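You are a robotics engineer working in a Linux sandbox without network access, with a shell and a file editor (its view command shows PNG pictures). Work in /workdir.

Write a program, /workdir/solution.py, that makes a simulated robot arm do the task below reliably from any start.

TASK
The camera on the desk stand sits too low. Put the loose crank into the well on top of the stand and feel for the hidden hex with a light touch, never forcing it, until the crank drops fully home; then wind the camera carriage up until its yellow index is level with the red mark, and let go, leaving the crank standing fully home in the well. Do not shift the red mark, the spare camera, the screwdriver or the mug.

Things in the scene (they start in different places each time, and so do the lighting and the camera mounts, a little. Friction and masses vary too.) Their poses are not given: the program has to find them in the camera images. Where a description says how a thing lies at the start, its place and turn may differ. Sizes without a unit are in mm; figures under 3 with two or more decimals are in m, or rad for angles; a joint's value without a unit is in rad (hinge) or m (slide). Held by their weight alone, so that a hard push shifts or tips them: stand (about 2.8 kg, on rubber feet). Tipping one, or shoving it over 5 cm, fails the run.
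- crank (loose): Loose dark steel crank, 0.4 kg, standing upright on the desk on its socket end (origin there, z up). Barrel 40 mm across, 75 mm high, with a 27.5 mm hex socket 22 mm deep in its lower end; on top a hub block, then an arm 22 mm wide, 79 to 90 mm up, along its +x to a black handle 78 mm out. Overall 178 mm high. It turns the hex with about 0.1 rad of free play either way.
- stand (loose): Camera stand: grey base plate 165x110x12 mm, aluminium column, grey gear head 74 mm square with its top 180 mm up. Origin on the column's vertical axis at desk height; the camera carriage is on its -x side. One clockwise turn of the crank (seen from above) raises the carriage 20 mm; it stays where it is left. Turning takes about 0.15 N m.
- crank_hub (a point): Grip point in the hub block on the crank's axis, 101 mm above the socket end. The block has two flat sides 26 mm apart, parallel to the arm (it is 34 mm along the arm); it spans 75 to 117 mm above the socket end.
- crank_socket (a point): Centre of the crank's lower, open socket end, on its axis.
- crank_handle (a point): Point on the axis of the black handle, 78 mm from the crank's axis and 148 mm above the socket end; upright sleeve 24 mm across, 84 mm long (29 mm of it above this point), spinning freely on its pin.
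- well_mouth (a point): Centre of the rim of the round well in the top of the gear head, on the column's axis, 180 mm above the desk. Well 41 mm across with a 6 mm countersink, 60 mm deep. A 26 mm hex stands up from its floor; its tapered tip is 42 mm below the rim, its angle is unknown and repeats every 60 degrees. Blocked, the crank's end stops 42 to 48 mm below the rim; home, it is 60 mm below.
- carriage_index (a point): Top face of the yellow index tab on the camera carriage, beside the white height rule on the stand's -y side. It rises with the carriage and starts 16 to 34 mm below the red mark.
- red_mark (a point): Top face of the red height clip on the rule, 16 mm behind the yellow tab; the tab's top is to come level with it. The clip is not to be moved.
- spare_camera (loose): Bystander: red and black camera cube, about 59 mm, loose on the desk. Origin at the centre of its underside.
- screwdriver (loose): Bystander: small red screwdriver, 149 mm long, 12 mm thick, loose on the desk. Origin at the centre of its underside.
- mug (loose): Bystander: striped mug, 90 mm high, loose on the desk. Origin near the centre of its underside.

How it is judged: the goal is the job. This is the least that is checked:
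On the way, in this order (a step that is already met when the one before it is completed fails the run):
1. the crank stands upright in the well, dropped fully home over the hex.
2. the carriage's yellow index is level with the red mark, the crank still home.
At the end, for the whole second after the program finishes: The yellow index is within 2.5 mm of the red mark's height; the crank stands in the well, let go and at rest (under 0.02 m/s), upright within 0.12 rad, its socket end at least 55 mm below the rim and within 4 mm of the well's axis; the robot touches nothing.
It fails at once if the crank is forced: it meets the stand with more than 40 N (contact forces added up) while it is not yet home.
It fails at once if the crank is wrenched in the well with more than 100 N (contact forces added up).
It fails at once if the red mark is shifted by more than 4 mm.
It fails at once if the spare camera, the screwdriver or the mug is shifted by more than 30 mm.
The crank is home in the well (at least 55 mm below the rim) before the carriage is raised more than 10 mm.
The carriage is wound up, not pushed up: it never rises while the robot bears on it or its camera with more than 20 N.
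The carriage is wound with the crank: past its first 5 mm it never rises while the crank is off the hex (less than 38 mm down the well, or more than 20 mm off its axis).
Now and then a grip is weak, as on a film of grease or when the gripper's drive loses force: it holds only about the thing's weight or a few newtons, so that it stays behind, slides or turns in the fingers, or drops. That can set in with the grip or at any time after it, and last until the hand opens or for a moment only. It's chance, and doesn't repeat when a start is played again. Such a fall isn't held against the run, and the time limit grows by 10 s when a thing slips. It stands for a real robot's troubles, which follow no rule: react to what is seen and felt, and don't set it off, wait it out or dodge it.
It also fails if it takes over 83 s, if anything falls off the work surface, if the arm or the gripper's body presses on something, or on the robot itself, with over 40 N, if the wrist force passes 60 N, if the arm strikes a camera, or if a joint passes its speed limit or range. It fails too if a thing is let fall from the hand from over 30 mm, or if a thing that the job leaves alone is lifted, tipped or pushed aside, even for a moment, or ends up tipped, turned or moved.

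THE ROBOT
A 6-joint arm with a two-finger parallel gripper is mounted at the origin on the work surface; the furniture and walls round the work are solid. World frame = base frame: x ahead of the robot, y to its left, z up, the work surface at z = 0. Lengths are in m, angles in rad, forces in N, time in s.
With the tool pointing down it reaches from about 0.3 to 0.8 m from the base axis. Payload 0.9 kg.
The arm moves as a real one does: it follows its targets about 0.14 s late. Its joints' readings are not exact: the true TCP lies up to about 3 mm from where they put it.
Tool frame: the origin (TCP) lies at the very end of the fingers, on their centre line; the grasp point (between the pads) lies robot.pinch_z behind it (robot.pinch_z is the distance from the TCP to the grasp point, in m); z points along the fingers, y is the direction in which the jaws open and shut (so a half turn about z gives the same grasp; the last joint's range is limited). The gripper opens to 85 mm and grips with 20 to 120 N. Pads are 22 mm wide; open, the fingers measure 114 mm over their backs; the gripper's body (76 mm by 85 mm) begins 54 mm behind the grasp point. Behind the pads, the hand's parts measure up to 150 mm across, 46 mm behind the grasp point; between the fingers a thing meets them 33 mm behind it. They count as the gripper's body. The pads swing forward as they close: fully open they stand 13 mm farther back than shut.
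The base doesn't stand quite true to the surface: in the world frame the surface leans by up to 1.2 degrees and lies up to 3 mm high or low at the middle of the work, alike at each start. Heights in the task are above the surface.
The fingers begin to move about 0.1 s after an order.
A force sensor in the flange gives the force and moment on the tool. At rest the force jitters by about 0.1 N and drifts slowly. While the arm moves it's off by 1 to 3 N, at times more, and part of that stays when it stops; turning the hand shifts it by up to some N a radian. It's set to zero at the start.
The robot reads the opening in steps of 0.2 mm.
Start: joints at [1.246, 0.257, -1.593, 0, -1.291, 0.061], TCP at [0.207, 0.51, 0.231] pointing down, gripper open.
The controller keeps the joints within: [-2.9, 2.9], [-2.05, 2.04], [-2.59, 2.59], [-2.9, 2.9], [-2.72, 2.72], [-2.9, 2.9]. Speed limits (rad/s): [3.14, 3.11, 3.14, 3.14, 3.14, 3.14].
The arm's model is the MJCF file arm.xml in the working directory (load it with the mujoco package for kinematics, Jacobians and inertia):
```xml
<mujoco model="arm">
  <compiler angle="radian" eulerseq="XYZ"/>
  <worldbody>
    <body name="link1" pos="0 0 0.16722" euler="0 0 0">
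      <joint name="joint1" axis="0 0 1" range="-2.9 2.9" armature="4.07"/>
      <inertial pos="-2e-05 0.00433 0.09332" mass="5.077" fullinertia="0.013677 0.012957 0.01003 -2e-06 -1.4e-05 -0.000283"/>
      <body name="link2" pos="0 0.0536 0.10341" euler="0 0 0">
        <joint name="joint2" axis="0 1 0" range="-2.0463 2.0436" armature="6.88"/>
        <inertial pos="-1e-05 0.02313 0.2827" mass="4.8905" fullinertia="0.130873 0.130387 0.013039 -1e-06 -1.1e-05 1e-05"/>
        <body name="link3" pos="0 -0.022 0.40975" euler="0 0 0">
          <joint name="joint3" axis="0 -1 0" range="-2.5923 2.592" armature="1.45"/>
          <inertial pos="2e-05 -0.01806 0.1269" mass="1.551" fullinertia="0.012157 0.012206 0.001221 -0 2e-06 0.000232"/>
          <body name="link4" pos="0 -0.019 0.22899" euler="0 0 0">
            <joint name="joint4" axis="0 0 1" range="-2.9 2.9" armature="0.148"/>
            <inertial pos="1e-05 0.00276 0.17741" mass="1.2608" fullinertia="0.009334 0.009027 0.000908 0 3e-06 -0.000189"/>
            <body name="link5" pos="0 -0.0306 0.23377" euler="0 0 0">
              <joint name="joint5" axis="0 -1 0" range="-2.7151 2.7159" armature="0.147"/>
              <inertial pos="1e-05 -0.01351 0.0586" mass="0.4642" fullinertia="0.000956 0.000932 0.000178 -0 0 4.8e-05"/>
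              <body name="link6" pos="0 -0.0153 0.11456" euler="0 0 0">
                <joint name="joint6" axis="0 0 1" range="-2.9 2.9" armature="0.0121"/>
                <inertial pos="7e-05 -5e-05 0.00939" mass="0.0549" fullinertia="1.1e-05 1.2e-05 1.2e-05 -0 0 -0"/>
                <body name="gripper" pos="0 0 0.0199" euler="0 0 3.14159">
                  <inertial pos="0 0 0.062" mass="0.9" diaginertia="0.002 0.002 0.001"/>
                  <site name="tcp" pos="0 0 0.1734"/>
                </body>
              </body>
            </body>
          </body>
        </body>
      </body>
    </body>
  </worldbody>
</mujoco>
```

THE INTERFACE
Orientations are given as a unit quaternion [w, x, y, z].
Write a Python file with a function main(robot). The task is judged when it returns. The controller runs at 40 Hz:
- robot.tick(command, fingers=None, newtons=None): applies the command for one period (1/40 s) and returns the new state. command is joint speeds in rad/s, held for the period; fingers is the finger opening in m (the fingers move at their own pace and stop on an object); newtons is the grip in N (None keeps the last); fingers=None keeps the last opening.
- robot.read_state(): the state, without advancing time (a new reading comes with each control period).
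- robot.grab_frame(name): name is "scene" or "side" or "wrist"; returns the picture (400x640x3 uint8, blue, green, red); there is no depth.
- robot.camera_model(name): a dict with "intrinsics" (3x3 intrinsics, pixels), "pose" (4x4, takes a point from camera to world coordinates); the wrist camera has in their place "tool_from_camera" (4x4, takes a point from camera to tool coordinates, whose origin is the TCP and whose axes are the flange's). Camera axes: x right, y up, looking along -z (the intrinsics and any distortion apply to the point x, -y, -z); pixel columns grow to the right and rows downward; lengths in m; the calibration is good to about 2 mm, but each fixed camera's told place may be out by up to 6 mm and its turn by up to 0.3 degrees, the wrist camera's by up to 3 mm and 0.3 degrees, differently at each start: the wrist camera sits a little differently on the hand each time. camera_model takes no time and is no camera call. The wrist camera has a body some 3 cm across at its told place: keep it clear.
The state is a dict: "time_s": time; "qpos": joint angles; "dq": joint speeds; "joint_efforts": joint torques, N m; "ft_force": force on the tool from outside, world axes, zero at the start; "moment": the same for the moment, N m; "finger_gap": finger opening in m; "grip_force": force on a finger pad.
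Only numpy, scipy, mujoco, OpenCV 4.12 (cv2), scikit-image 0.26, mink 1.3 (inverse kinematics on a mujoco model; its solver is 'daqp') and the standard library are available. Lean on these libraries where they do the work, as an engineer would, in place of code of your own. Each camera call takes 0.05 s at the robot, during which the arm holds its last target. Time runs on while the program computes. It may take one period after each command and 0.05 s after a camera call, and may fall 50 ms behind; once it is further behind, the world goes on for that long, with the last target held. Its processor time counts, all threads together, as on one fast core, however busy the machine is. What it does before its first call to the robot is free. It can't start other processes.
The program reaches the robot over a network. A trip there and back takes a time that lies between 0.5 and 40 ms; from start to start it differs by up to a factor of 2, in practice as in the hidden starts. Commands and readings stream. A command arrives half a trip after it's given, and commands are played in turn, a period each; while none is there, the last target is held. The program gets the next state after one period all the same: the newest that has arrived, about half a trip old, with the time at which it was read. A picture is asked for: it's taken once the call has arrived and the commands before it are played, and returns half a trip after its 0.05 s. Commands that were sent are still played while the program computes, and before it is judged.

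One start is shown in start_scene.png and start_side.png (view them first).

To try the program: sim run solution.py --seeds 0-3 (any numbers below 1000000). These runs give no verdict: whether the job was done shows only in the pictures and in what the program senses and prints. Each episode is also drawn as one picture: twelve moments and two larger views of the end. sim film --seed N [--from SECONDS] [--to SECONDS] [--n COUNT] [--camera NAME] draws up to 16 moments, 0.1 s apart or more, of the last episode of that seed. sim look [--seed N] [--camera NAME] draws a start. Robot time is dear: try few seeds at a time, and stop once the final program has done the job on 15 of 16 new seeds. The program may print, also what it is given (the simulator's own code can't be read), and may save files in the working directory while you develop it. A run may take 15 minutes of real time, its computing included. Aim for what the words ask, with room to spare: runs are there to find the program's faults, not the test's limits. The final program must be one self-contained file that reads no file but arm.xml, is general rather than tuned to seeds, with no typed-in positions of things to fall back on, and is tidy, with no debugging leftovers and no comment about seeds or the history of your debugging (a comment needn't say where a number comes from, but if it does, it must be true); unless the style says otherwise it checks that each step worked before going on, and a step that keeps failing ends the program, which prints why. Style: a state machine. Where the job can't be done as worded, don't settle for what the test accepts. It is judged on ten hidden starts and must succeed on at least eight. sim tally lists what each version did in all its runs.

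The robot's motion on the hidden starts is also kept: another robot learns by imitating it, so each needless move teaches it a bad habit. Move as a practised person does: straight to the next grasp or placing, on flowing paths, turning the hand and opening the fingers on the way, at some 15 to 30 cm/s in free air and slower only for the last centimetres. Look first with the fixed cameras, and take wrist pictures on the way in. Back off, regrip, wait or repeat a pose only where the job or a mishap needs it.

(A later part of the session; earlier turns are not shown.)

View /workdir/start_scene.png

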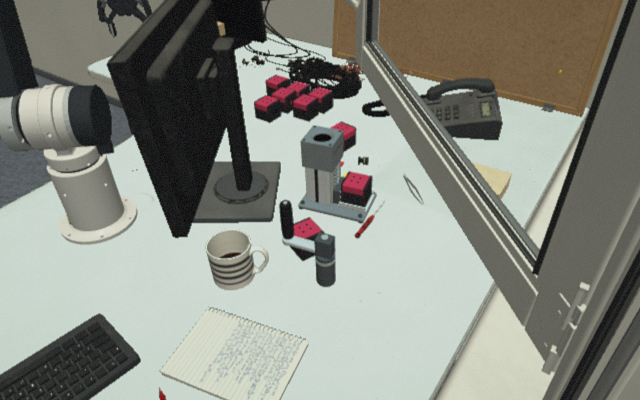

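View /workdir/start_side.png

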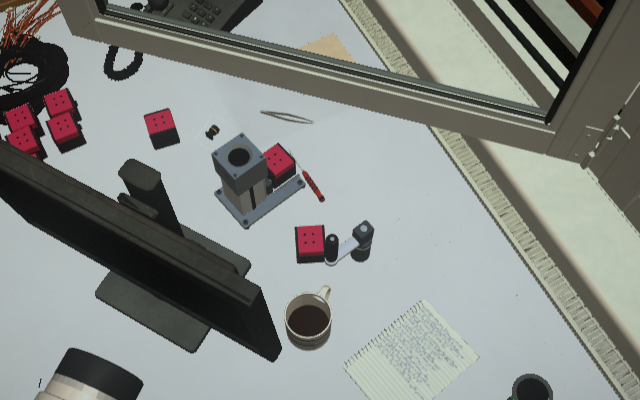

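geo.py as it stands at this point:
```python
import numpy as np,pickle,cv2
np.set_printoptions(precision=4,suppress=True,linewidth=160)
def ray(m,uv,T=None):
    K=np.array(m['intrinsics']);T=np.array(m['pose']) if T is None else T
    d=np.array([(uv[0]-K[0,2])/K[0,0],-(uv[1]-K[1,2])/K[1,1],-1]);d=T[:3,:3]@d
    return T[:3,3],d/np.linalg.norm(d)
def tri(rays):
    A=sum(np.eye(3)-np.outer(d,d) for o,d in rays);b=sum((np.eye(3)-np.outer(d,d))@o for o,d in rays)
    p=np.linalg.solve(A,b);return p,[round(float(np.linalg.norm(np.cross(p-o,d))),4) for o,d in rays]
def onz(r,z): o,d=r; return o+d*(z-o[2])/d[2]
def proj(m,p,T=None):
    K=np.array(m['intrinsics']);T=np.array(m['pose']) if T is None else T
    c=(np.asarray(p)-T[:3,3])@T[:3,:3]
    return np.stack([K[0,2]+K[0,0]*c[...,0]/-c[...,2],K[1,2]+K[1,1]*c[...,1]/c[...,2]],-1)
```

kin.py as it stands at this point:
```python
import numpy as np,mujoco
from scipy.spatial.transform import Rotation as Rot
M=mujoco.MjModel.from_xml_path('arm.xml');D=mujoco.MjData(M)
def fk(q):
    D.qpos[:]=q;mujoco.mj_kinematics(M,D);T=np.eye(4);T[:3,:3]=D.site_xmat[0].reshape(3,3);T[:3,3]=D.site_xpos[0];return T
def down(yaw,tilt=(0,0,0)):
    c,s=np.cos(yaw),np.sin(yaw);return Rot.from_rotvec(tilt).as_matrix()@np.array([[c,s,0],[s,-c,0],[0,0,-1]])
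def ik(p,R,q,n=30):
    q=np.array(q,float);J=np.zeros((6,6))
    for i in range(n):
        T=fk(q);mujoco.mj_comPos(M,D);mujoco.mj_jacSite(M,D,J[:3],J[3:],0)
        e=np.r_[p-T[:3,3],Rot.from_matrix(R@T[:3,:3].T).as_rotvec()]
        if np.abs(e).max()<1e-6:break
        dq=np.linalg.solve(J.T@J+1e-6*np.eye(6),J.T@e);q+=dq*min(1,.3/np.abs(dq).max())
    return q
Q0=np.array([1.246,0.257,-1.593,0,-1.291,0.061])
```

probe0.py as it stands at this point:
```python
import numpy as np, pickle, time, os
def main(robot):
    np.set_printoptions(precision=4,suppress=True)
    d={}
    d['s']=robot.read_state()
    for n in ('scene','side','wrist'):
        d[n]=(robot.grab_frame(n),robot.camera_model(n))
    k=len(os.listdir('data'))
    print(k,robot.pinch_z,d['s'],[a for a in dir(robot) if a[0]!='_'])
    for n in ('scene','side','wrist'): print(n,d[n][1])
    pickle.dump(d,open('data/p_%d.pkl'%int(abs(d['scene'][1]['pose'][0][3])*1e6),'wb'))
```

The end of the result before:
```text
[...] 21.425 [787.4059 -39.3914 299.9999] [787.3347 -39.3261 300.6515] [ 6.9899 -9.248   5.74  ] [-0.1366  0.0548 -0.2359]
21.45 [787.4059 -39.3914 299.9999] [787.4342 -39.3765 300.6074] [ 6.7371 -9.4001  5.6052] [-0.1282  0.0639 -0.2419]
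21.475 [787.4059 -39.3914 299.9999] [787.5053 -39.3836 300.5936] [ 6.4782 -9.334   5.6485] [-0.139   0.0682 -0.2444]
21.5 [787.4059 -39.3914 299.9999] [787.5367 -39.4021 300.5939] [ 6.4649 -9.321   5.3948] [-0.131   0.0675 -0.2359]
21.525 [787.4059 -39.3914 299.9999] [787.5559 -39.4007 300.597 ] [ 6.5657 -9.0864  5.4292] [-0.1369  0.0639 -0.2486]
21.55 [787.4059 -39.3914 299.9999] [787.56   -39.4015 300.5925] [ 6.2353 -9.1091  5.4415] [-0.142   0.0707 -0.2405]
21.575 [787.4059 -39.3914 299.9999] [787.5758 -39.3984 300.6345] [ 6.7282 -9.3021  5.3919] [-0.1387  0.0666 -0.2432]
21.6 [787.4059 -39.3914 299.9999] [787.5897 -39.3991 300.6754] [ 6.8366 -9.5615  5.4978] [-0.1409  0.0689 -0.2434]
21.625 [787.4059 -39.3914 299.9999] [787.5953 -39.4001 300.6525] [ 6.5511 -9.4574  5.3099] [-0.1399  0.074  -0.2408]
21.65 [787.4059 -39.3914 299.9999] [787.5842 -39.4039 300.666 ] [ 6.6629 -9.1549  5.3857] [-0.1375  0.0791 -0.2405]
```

```bash
cd /workdir; python -c "
from geo import *
from kin import *
d=pickle.load(open('data/t.pkl','rb'))
L=d['log']
for q,s,t in L[-100:-24:5]+L[-24:]:
  D.qpos[:]=s['qpos'];D.qvel[:]=0;mujoco.mj_forward(M,D);b=D.qfrc_bias.copy()
  print(t,round(s['time_s'],3),fk(q)[:3,3]*1e3,fk(s['qpos'])[:3,3]*1000,s['qpos'][:3],(s['joint_efforts']-b)[:3])
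for k in range(4):
  d=pickle.load(open(f'data/s{k}.pkl','rb'))
  I=cv2.resize((255*(d['scene'][0][30:80,80:140]/255.)**.5).astype(np.uint8),None,fx=8,fy=8,interpolation=cv2.INTER_CUBIC)
  J=cv2.resize((255*(d['side'][0][265:315,215:285]/255.)**.5).astype(np.uint8),None,fx=8,fy=8,interpolation=cv2.INTER_CUBIC)
  A=np.hstack([I,J]) if k==0 else np.vstack([A,np.hstack([I,J])])
cv2.imwrite('m.png',A)
"
```

View /workdir/pics/film_8_0.png

```text
go 23.9 [ 559.4178 -163.8828  256.2136] [ 571.9094 -135.1392  257.5973] [-0.1754  0.3316 -1.4407] [-8.0463 -9.6457 -4.3627]
go 24.025 [ 547.3378 -192.5728  255.4586] [ 560.3179 -162.7093  256.9434] [-0.2255  0.3217 -1.4549] [-7.848  -9.1002 -4.214 ]
go 24.15 [ 535.1048 -221.6262  254.694 ] [ 548.2669 -191.3094  256.2423] [-0.2784  0.3153 -1.4646] [-7.5567 -8.6651 -4.0737]
go 24.275 [ 522.9738 -250.4373  253.9359] [ 536.0319 -220.3052  255.5047] [-0.3325  0.3129 -1.4693] [-7.1863 -8.3712 -3.968 ]
go 24.4 [ 511.1998 -278.4006  253.2   ] [ 523.559  -248.964   255.2986] [-0.3864  0.3129 -1.4698] [-6.7042  3.2213 -0.7766]
go 24.525 [ 500.0377 -304.9104  252.5024] [ 510.2261 -276.2476  255.043 ] [-0.4388  0.3142 -1.4687] [-6.2853 14.1893  5.4854]
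go 24.65 [ 489.7427 -329.3611  251.8589] [ 499.0885 -302.7752  254.5157] [-0.4882  0.3222 -1.4596] [-5.7554 11.8025  4.7258]
go 24.775 [ 480.5697 -351.1471  251.2856] [ 489.1874 -327.5453  253.8009] [-0.5334  0.3333 -1.4469] [-5.2277 11.1073  4.6904]
go 24.9 [ 472.7736 -369.6627  250.7983] [ 480.3167 -349.7209  253.1884] [-0.5733  0.3455 -1.4323] [-4.6833 10.6205  4.5403]
go 25.025 [ 466.6095 -384.3025  250.4131] [ 472.3433 -368.4115  252.675 ] [-0.6068  0.3577 -1.4175] [-4.1243 10.0021  4.42  ]
go 25.15 [ 462.3324 -394.4606  250.1458] [ 466.1985 -383.2684  252.2054] [-0.6329  0.3694 -1.403 ] [-3.3688 10.3734  4.2302]
go 25.275 [ 460.1968 -399.5316  250.0123] [ 462.3522 -393.6614  251.2814] [-0.6505  0.38   -1.391 ] [-2.8917  8.1242  3.9791]
go 25.4 [ 460. -400.  250.] [ 460.4263 -398.8726  250.6269] [-0.6592  0.3859 -1.3846] [-2.6646  7.7374  3.9426]
go 25.525 [ 460. -400.  250.] [ 460.2478 -399.8028  250.5801] [-0.6606  0.3872 -1.3828] [-4.513   9.6304  4.2501]
go 25.65 [ 460.     -406.6336  246.2094] [ 460.4367 -400.2035  250.6247] [-0.6609  0.388  -1.3817] [-7.889  15.9677  5.0093]
go 25.775 [ 460.     -423.9831  236.2954] [ 460.0668 -406.2701  247.4988] [-0.6691  0.4003 -1.3721] [-10.2183  22.5898   5.3851]
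go 25.8 [ 460.     -428.4021  233.7702] [ 460.1217 -408.9146  246.0812] [-0.6725  0.4052 -1.3685] [-10.0971  22.5653   5.4515]
go 25.825 [ 460.     -433.066   231.1051] [ 460.2525 -412.0126  244.353 ] [-0.6763  0.4111 -1.3644] [-9.8929 22.2335  5.4863]
go 25.85 [ 460.     -437.9443  228.3175] [ 460.3588 -415.503   242.3868] [-0.6805  0.4177 -1.3597] [-9.3775 21.1988  5.4515]
go 25.875 [ 460.     -443.0063  225.425 ] [ 460.371  -419.2623  240.1642] [-0.6852  0.4251 -1.3544] [-8.9238 20.2471  5.5212]
go 25.9 [ 460.     -448.2213  222.445 ] [ 460.3104 -423.2976  237.7716] [-0.6903  0.4331 -1.3488] [-8.5953 19.6365  5.6322]
go 25.925 [ 460.     -453.5588  219.395 ] [ 460.2638 -427.5612  235.2327] [-0.6956  0.4416 -1.3425] [-8.3304 19.1929  5.7326]
go 25.95 [ 460.     -458.9882  216.2925] [ 460.2091 -432.0783  232.5674] [-0.7011  0.4507 -1.3358] [-8.0912 18.8091  5.7803]
go 25.975 [ 460.     -464.4788  213.155 ] [ 460.1667 -436.8157  229.7862] [-0.7069  0.4603 -1.3286] [-7.8307 18.439   5.7933]
go 26.0 [ 460. -470.  210.] [ 460.1365 -441.7353  226.9159] [-0.7128  0.4702 -1.3209] [-7.5799 18.0323  5.7883]
go 26.025 [ 460.     -475.5212  206.845 ] [ 460.0969 -446.842   223.9699] [-0.7189  0.4806 -1.3127] [-7.3117 17.5703  5.7699]
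go 26.05 [ 460.     -481.0118  203.7075] [ 460.0621 -452.0511  220.9324] [-0.725   0.4914 -1.3041] [-7.0287 17.0514  5.7409]
go 26.075 [ 460.     -486.4412  200.605 ] [ 460.0287 -457.3649  217.8386] [-0.7312  0.5024 -1.2952] [-6.7461 16.4668  5.704 ]
go 26.1 [ 460.     -491.7787  197.555 ] [ 459.9802 -462.7765  214.6949] [-0.7374  0.5137 -1.2858] [-6.4541 15.833   5.6559]
go 26.125 [ 460.     -496.9937  194.575 ] [ 459.9442 -468.1909  211.5383] [-0.7435  0.5252 -1.2762] [-6.1548 15.1226  5.5899]
go 26.15 [ 460.     -502.0557  191.6825] [ 459.8817 -473.647   208.3413] [-0.7497  0.5368 -1.2664] [-5.8627 14.3692  5.5141]
go 26.175 [ 460.     -506.934   188.8949] [ 459.8396 -479.0599  205.1768] [-0.7557  0.5484 -1.2563] [-5.5744 13.5691  5.4382]
go 26.2 [ 460.     -511.5979  186.2298] [ 459.7655 -484.4406  202.008 ] [-0.7617  0.56   -1.2461] [-5.2725 12.7263  5.3318]
go 26.225 [ 460.     -516.0169  183.7046] [ 459.6958 -489.7283  198.8912] [-0.7674  0.5716 -1.2358] [-4.9782 11.8342  5.2075]
go 26.25 [ 460.     -520.1604  181.3369] [ 459.64   -494.8906  195.8284] [-0.773   0.583  -1.2256] [-4.6871 10.9028  5.0801]
go 26.275 [ 460.     -523.9977  179.1442] [ 459.5505 -499.9198  192.8267] [-0.7784  0.5942 -1.2154] [-4.3975  9.9196  4.9266]
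go 26.3 [ 460.     -527.4982  177.1439] [ 459.474  -504.7791  189.9226] [-0.7836  0.6051 -1.2053] [-4.1021  8.8888  4.7596]
go 26.325 [ 460.     -530.6313  175.3535] [ 459.3955 -509.4378  187.1298] [-0.7885  0.6156 -1.1955] [-3.8096  7.8251  4.5837]
go 26.35 [ 460.     -533.3664  173.7906] [ 459.3135 -513.852   184.4669] [-0.7931  0.6257 -1.186 ] [-3.5074  6.7068  4.3763]
go 26.375 [ 460.     -535.6728  172.4727] [ 459.2075 -518.0017  181.9254] [-0.7974  0.6353 -1.177 ] [-3.2232  5.5679  4.163 ]
```

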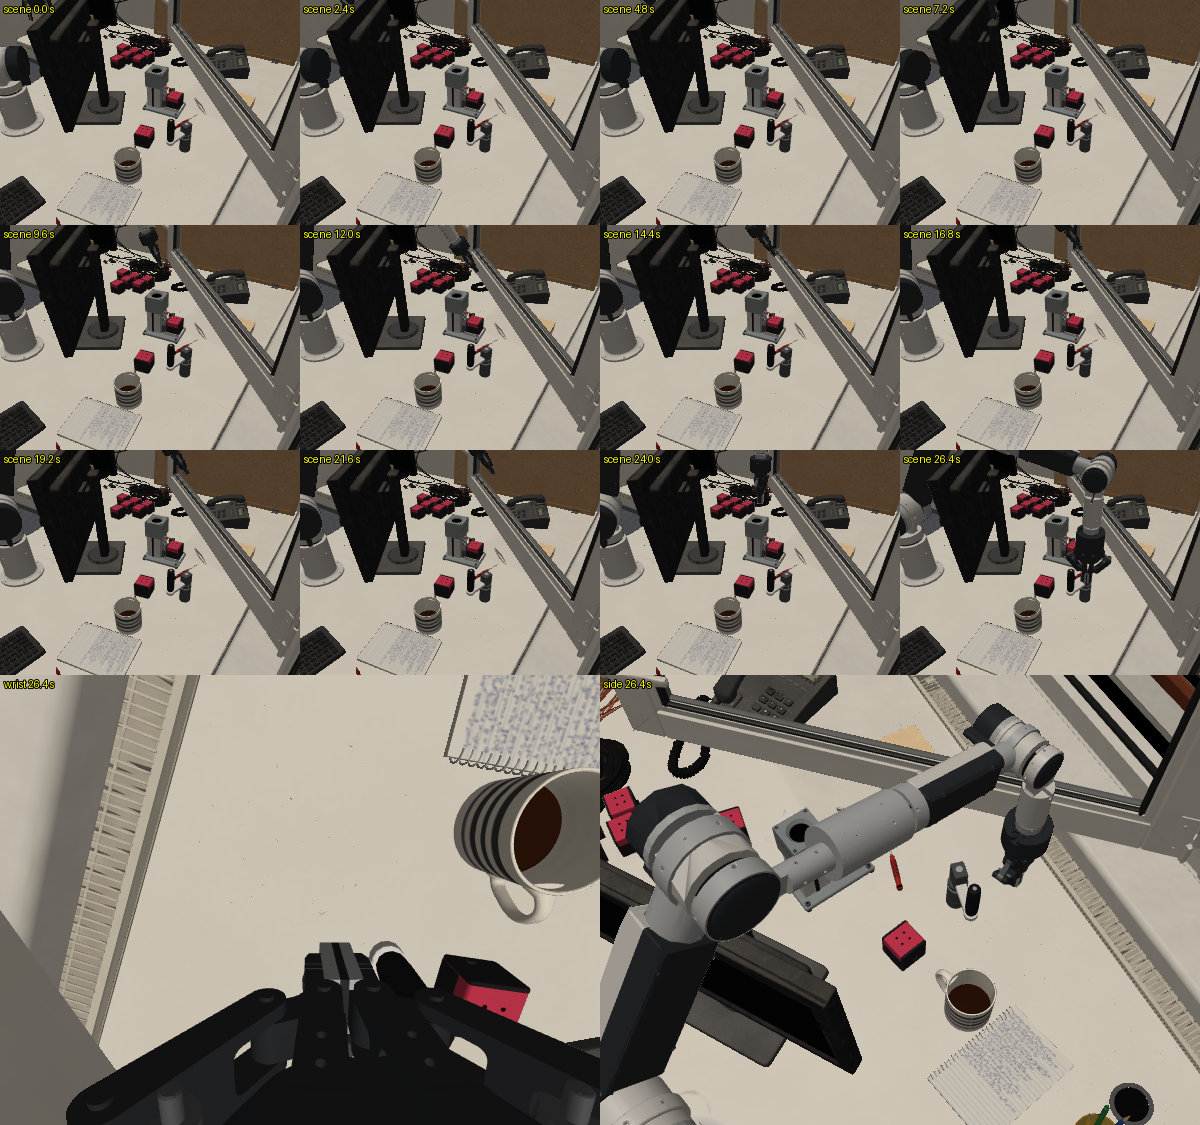

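```bash
cd /workdir; cat > probe0.py <<'E'
import pickle
def main(robot):
    d={'s':robot.read_state()}
    for n in ('scene','side','wrist'):
        d[n]=(robot.grab_frame(n),robot.camera_model(n))
    k=int(abs(d['scene'][1]['pose'][0][3])*1e6);print('KEY',k)
    pickle.dump(d,open('data/p_%d.pkl'%k,'wb'))
E
sim run probe0.py --seeds 4-23 > o.txt; python - <<'E'
import re,os
for s,k in re.findall(r'seed (\d+):.*?KEY (\d+)',open('/workdir/o.txt').read(),re.S): os.rename(f'/workdir/data/p_{k}.pkl',f'/workdir/data/s{s}.pkl')
E
ls data; cat > mon.py <<'E'
from geo import *
from kin import *
# monitor top front corner, refined in each picture from the first one's position
out=[]
d0=pickle.load(open('data/s0.pkl','rb'))
def track(d,n,P,uv0,h=9):
    g0=cv2.cvtColor(d0[n][0],6).astype(np.float32);g=cv2.cvtColor(d[n][0],6).astype(np.float32)
    u=proj(d[n][1],P)-proj(d0[n][1],P)+uv0
    t=cv2.getRectSubPix(g0,(2*h+1,)*2,uv0);w=cv2.getRectSubPix(g,(2*h+21,)*2,tuple(u));r=cv2.matchTemplate(w,t,cv2.TM_CCOEFF_NORMED);_,s,_,l=cv2.minMaxLoc(r);return u+l-10
for nm,P,a,b in [('front',(.114,-.25,.46),(101.3,51.3),(240.3,293)),('back',(.138,-.26,.46),(119.7,49.7),(249.7,275.7))]:
  R=[]
  for k in range(24):
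    d=pickle.load(open(f'data/s{k}.pkl','rb'))
    R+=[ray(d['scene'][1],track(d,'scene',P,a)),ray(d['side'][1],track(d,'side',P,b))]
  p,e=tri(R);print(nm,p,np.mean(e))
E
python mon.py
```

```text
s0.pkl
s1.pkl
s10.pkl
s11.pkl
s12.pkl
s13.pkl
s14.pkl
s15.pkl
s16.pkl
s17.pkl
s18.pkl
s19.pkl
s2.pkl
s20.pkl
s21.pkl
s22.pkl
s23.pkl
s3.pkl
s4.pkl
s5.pkl
s6.pkl
s7.pkl
s8.pkl
s9.pkl
t.pkl
x0.pkl
x2.pkl
front [ 0.1159 -0.252   0.4572] 0.003977083333333333
back [ 0.14   -0.2616  0.4579] 0.0038270833333333334
```

```bash
cd /workdir; cat > coarse.py <<'E'
import numpy as np,cv2,pickle,time
class View:
    def __init__(s,image,K,pose):
        s.image=image;s.grey=cv2.cvtColor(image,cv2.COLOR_BGR2GRAY).astype(np.float32);s.K=np.asarray(K);s.pose=np.asarray(pose)
        R=s.pose[:3,:3].T;s.P=s.K@np.diag([1,-1,-1])@np.c_[R,-R@s.pose[:3,3]]
    def project(s,p):
        h=np.asarray(p)@s.P[:,:3].T+s.P[:,3];return h[...,:2]/h[...,2:]
    def plan(s,layer,corner,z,step,size):
        H=s.P@np.array([[step,0,corner[0]],[0,step,corner[1]],[0,0,z],[0,0,1]])
        return cv2.warpPerspective(layer,H,size,flags=cv2.INTER_LINEAR|cv2.WARP_INVERSE_MAP,borderMode=cv2.BORDER_REPLICATE)
CORNER=np.array([.15,-.72]);STEP=.003;SIZE=(200,290)
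def disc(r,outer=None):
    n=int(np.ceil(outer or r));y,x=np.mgrid[-n:n+1,-n:n+1];return np.clip(r+.5-np.hypot(x,y),0,1).astype(np.float32)
def ring(r):
    n=int(np.ceil(r));y,x=np.mgrid[-n:n+1,-n:n+1];return (np.abs(np.hypot(x,y)-r)<.55).astype(np.uint8)
def shift(a,d): return cv2.warpAffine(a,np.float32([[1,0,-d[0]],[0,1,-d[1]]]),a.shape[::-1])
def agree(maps):
    slack=np.ones((7,7),np.uint8)
    return sum(cv2.dilate(m,slack)+.2*m for m in maps)/(1.2*len(maps))
def peaks(maps,total):
    j,i=np.unravel_index(total.argmax(),total.shape);out=[]
    for m in maps:
        j0,i0=max(j-4,0),max(i-4,0);out.append(np.add(cv2.minMaxLoc(m[j0:j+5,i0:i+5])[3],(i0,j0)))
    return CORNER+STEP*np.mean(out,0)
def find_stand(views):
    t=1-disc(.02/STEP,.028/STEP);n=len(t)//2
    maps=[np.pad(cv2.matchTemplate(v.plan(v.grey,CORNER,.175,STEP,SIZE),t,cv2.TM_CCOEFF_NORMED),n) for v in views]
    total=agree(maps);xy=peaks(maps,total)
    a=np.linspace(-np.pi,np.pi,120,endpoint=False);gx,gy=np.meshgrid(np.linspace(-.10,-.05,6),np.linspace(-.024,.024,6));g=(gx+1j*gy).ravel()
    w=np.exp(1j*a)[:,None]*g+complex(*xy);P=np.stack([w.real,w.imag,np.full(w.shape,.098)],-1);sc=0
    for v in views:
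        uv=v.project(P).astype(np.float32);c=cv2.remap(v.image,uv[...,0],uv[...,1],cv2.INTER_LINEAR).astype(float);sc=sc+np.maximum(c[...,2]-c[...,1],0).mean(1)
    top=np.maximum(sc-.6*sc.max(),0)*(np.cos(a-a[sc.argmax()])>.5)
    return xy,np.angle(top@np.exp(1j*a)),total.max(),total
def find_crank(views):
    parts=[]
    for v in views:
        g=v.grey;lo=cv2.blur(cv2.erode(g,np.ones((31,31))),(31,31));desk=cv2.morphologyEx(g,cv2.MORPH_CLOSE,np.ones((31,31)))
        span=np.maximum(desk-lo,60)
        dark=np.minimum((desk-g)/span,.7)/.7;rel=g/span
        pl=lambda l,z:v.plan(l,CORNER,z,STEP,SIZE)
        def cap(z,r):
            p=pl(g,z);return np.clip((p-cv2.dilate(p,ring(r/STEP)))/pl(span,z)/.25,0,1)
        handle=np.mean([pl(dark,z) for z in (.105,.12,.135,.15,.162)],0)+cap(.178,.008)
        hub=np.mean([pl(dark,z) for z in (.01,.03,.05,.1)],0)+cap(.117,.010)
        parts.append((hub,cv2.dilate(handle,np.ones((2,2))),1-pl(dark,.09)))
    best=(-1,);allb=0
    for a in np.linspace(-np.pi,np.pi,72,endpoint=False):
        u=np.array([np.cos(a),np.sin(a)])/STEP
        maps=[(h+shift(k,.078*u)+.5*shift(m,.042*u))/4.5 for h,k,m in parts];total=agree(maps);allb=np.maximum(allb,total)
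        if total.max()>best[0]:best=(total.max(),a,maps,total)
    return peaks(best[2],best[3]),best[1],best[0],allb
if __name__=='__main__':
    from kin import *
    I=[]
    for k in range(24):
        d=pickle.load(open(f'data/s{k}.pkl','rb'));V=[View(d[n][0],d[n][1]['intrinsics'],d[n][1]['pose']) for n in ('scene','side')]
        t=time.process_time();s=find_stand(V);t1=time.process_time();c=find_crank(V);t2=time.process_time()
        def second(m,xy):
            m=m.copy();cv2.circle(m,tuple(((xy-CORNER)/STEP).astype(int)),12,0,-1);return m.max()
        q=ik(np.r_[c[0],.083],down(0),Q0,100)
        print(k,s[0].round(3),'%.2f sc %.2f/%.2f'%(s[1],s[2],second(s[3],s[0])),'sash %.3f'%((np.array([.674,-.25])-s[0])@[.97,-.243]),'|',c[0].round(3),'%.2f sc %.2f/%.2f'%(c[1],c[2],second(c[3],c[0])),'q',q[:2].round(2),'sep %.3f'%np.linalg.norm(s[0]-c[0]),'%.3f %.3f'%(t1-t,t2-t1))
        v=V[1];im=v.image.copy();u=lambda a:np.array([np.cos(a),np.sin(a)])
        for p in (np.r_[s[0],.18],np.r_[s[0]-.075*u(s[1]),.098],np.r_[c[0],.117],np.r_[c[0]+.078*u(c[1]),.178]): cv2.circle(im,tuple(v.project(p).round().astype(int)),3,(0,255,0),1)
        I.append(im[80:330,160:460])
    cv2.imwrite('m.png',np.vstack([np.hstack(I[i:i+6]) for i in range(0,24,6)]))
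E
python coarse.py
```

View /workdir/m.png

```text
0 [ 0.556 -0.132] 1.96 sc 0.85/0.48 sash 0.143 | [ 0.522 -0.424] -2.88 sc 0.75/0.60 q [-0.63  0.67] sep 0.295 0.008 0.189
1 [ 0.507 -0.238] 2.40 sc 0.90/0.53 sash 0.165 | [ 0.444 -0.498] 0.87 sc 0.86/0.67 q [-0.79  0.66] sep 0.267 0.007 0.189
2 [ 0.586 -0.265] 1.94 sc 0.89/0.52 sash 0.081 | [ 0.442 -0.336] 0.17 sc 0.91/0.67 q [-0.59  0.42] sep 0.160 0.007 0.174
3 [ 0.554 -0.129] 2.15 sc 0.88/0.56 sash 0.146 | [ 0.342 -0.385] 1.83 sc 0.86/0.71 q [-0.78  0.34] sep 0.332 0.007 0.183
4 [ 0.482 -0.201] 2.41 sc 0.90/0.61 sash 0.199 | [ 0.474 -0.384] 2.01 sc 0.90/0.69 q [-0.63  0.53] sep 0.183 0.007 0.179
5 [ 0.531 -0.136] 2.04 sc 0.89/0.56 sash 0.166 | [ 0.507 -0.302] -0.26 sc 0.85/0.61 q [-0.48  0.49] sep 0.167 0.006 0.179
6 [ 0.514 -0.141] 2.35 sc 0.88/0.53 sash 0.181 | [ 0.464 -0.324] -0.26 sc 0.78/0.60 q [-0.55  0.44] sep 0.190 0.008 0.200
7 [ 0.524 -0.132] 2.02 sc 0.89/0.53 sash 0.175 | [ 0.458 -0.264] -1.83 sc 0.83/0.67 q [-0.46  0.36] sep 0.148 0.008 0.181
8 [ 0.495 -0.13 ] 2.33 sc 0.85/0.51 sash 0.203 | [ 0.495 -0.424] -2.62 sc 0.83/0.60 q [-0.66  0.63] sep 0.294 0.007 0.173
9 [ 0.508 -0.088] 2.19 sc 0.86/0.54 sash 0.200 | [ 0.528 -0.391] 1.66 sc 0.80/0.66 q [-0.59  0.64] sep 0.304 0.007 0.180
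10 [ 0.508 -0.108] 2.18 sc 0.86/0.49 sash 0.195 | [ 0.362 -0.31 ] -0.35 sc 0.74/0.63 q [-0.64  0.26] sep 0.250 0.008 0.180
11 [ 0.489 -0.252] 1.95 sc 0.85/0.54 sash 0.179 | [ 0.374 -0.271] -1.22 sc 0.86/0.68 q [-0.56  0.23] sep 0.117 0.007 0.182
12 [ 0.525 -0.151] 2.03 sc 0.88/0.54 sash 0.168 | [ 0.532 -0.46 ] 0.96 sc 0.81/0.64 q [-0.67  0.74] sep 0.309 0.008 0.141
13 [ 0.483 -0.249] 2.04 sc 0.90/0.55 sash 0.186 | [ 0.312 -0.318] -0.96 sc 0.87/0.70 q [-0.72  0.19] sep 0.184 0.005 0.116
14 [ 0.514 -0.228] 2.14 sc 0.87/0.58 sash 0.160 | [ 0.483 -0.418] -2.36 sc 0.87/0.61 q [-0.66  0.6 ] sep 0.193 0.005 0.113
15 [ 0.552 -0.178] 1.90 sc 0.90/0.52 sash 0.136 | [ 0.428 -0.439] 1.31 sc 0.88/0.73 q [-0.74  0.54] sep 0.289 0.005 0.123
16 [ 0.531 -0.082] 2.09 sc 0.87/0.54 sash 0.179 | [ 0.519 -0.41 ] 1.48 sc 0.78/0.64 q [-0.62  0.65] sep 0.327 0.007 0.176
17 [ 0.546 -0.138] 1.97 sc 0.86/0.50 sash 0.151 | [ 0.494 -0.334] 2.88 sc 0.69/0.59 q [-0.54  0.51] sep 0.203 0.007 0.188
18 [ 0.501 -0.223] 2.20 sc 0.88/0.55 sash 0.174 | [ 0.417 -0.378] 2.62 sc 0.76/0.60 q [-0.68  0.44] sep 0.176 0.007 0.162
19 [ 0.544 -0.12 ] 1.93 sc 0.87/0.60 sash 0.157 | [ 0.471 -0.309] 2.53 sc 0.78/0.65 q [-0.52  0.44] sep 0.203 0.005 0.112
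20 [ 0.534 -0.12 ] 2.14 sc 0.89/0.53 sash 0.167 | [ 0.41  -0.382] 1.22 sc 0.78/0.59 q [-0.69  0.43] sep 0.291 0.005 0.116
21 [ 0.528 -0.138] 1.92 sc 0.84/0.57 sash 0.169 | [ 0.48  -0.406] 0.70 sc 0.69/0.61 q [-0.65  0.58] sep 0.273 0.005 0.134
22 [ 0.504 -0.186] 2.23 sc 0.88/0.51 sash 0.180 | [ 0.47  -0.294] -2.53 sc 0.91/0.71 q [-0.5   0.42] sep 0.113 0.007 0.172
23 [ 0.525 -0.077] 1.94 sc 0.85/0.55 sash 0.187 | [ 0.508 -0.28 ] -0.52 sc 0.81/0.57 q [-0.45  0.47] sep 0.205 0.008 0.196
```

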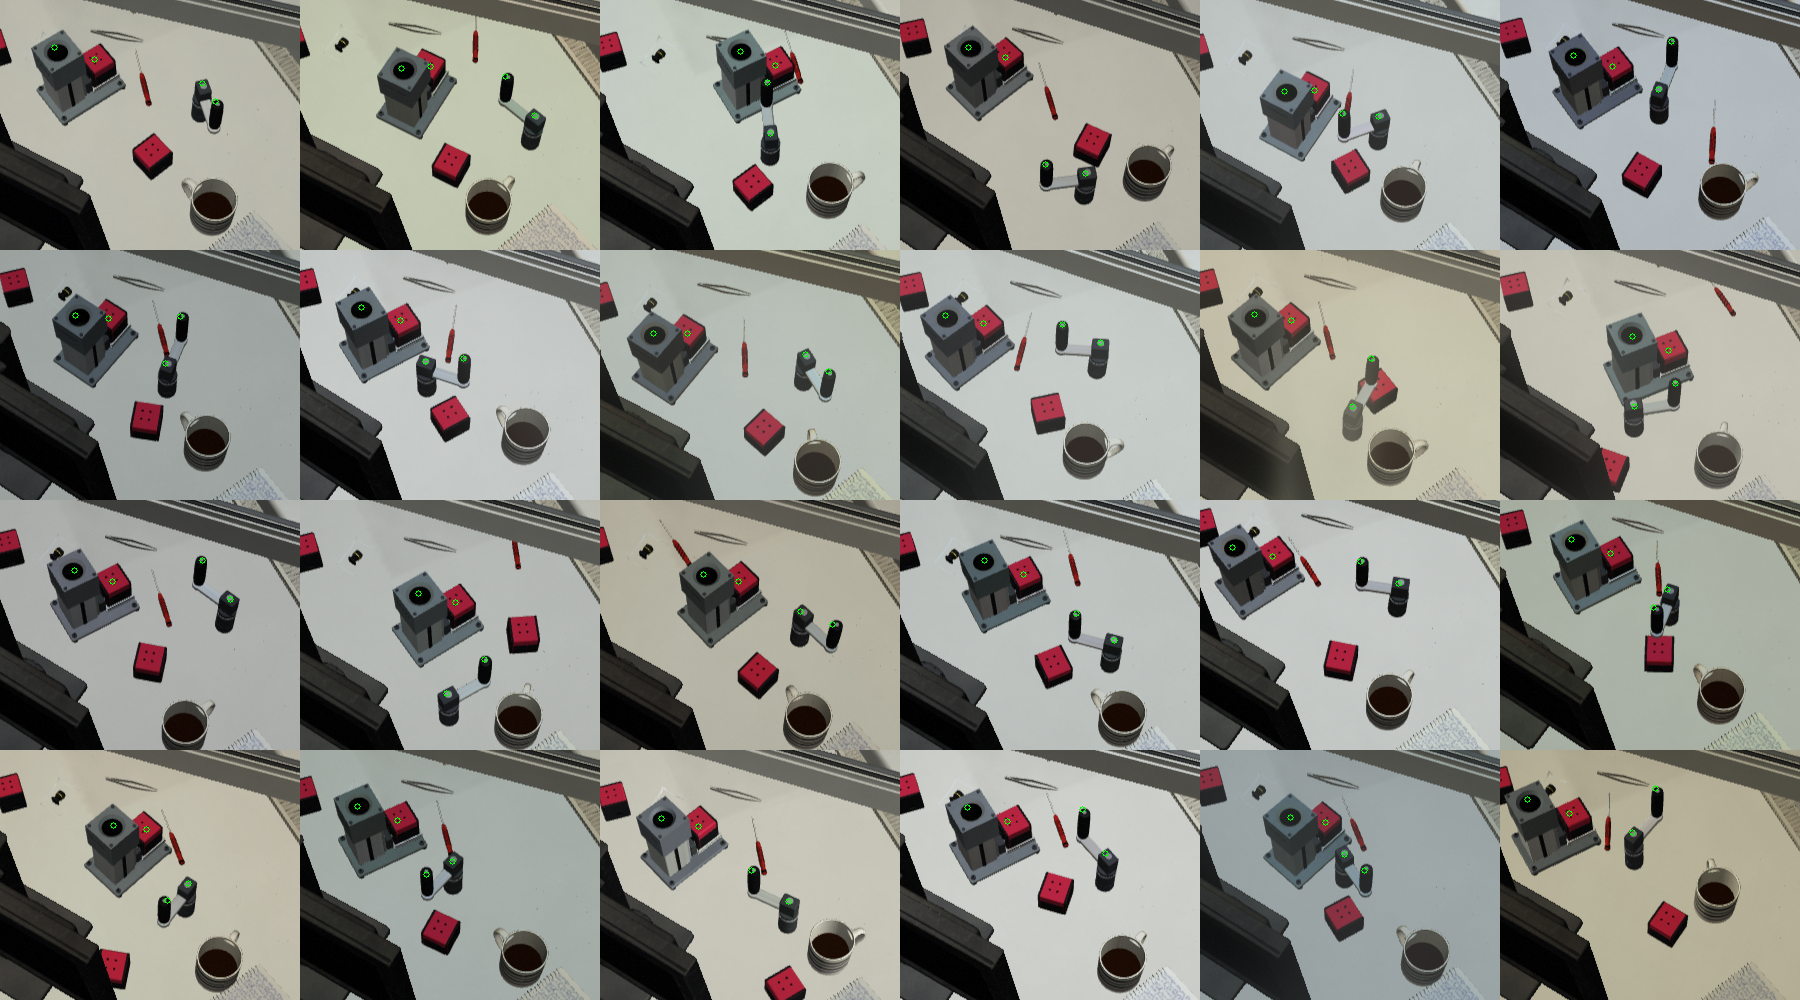

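```bash
cd /workdir; cat > lim.py <<'E'
from geo import *
from kin import *
from scipy.optimize import brentq
A=np.array([.116,-.252,.457]);U=np.array([.457,.889,0]);U/=np.linalg.norm(U)
def gap(q,ys=(-.01,.05)):
    fk(q);R=D.xmat[2].reshape(3,3);o=D.xpos[2];a=(A-o)@R;u=U@R
    return min(a[0]+u[0]*(y-a[1])/u[1] for y in ys)
w=gap([-.80,.641,0,0,0,0]);print(w)
for q1 in np.arange(-.9,0,.1): print(round(q1,1),brentq(lambda q2:gap([q1,q2,0,0,0,0])-w,0,1.2))
for nm,p,a in [(0,(.52,-.433),-2.86),(1,(.444,-.498),.87),(8,(.495,-.424),-2.62),(9,(.528,-.391),1.66),(12,(.532,-.46),.96),(16,(.519,-.41),1.48),(14,(.483,-.418),-2.36)]:
    o=[]
    for z,ph in [(.101,0),(.108,0),(.105,.2),(.105,.35),(.105,.5),(.105,.7)]:
        b=-9
        for sg in (1,-1):
            R=down(a)@Rot.from_rotvec([0,sg*ph,0]).as_matrix();q=ik(np.r_[p,z]+R[:,2]*.0187,R,Q0,100);b=max(b,gap(q)-w)
        o.append(b)
    R=down(a);r=np.r_[p,0]/np.linalg.norm(p)
    for ph in (.1,.2):
        R=Rot.from_rotvec(np.cross(r,[0,0,1])*ph).as_matrix()@down(a);q=ik(np.r_[p,.105]+R[:,2]*.0187,R,Q0,100);o.append(gap(q)-w)
    print(nm,np.array(o)*1e3)
E
python lim.py
```

```text
0.04526661447490934
-0.9 0.63277140960807
-0.8 0.6410000000000781
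-0.7 0.6552048030180059
-0.6 0.6747395715133081
-0.5 0.6991264650550817
-0.4 0.7163029192232787
-0.3 0.7349211326643446
-0.2 0.7590359052040881
-0.1 0.7886818549394059
0 [-4.2936 -2.258   9.9101 15.0802 16.2958 11.8578 14.0555 29.3373]
1 [ -4.7553  -2.7238   1.3594   1.3414  -2.1352 -12.357   12.9675  27.7122]
8 [10.147  12.2626 15.3943 14.5177 10.4361  0.2036 27.8144 42.4796]
9 [11.1725 13.2947 37.399  51.3551 58.8151 60.7254 29.1857 44.1458]
12 [-22.2449 -20.3154 -16.0908 -16.1506 -19.7479 -32.5333  -3.1123  12.8655]
16 [ 6.5675  8.6642 28.7416 40.3693 45.5404 44.4667 24.5884 39.5659]
14 [ 17.5531  19.7081  18.2593  13.941    5.5506 -12.8105  34.9177  49.3038]
```

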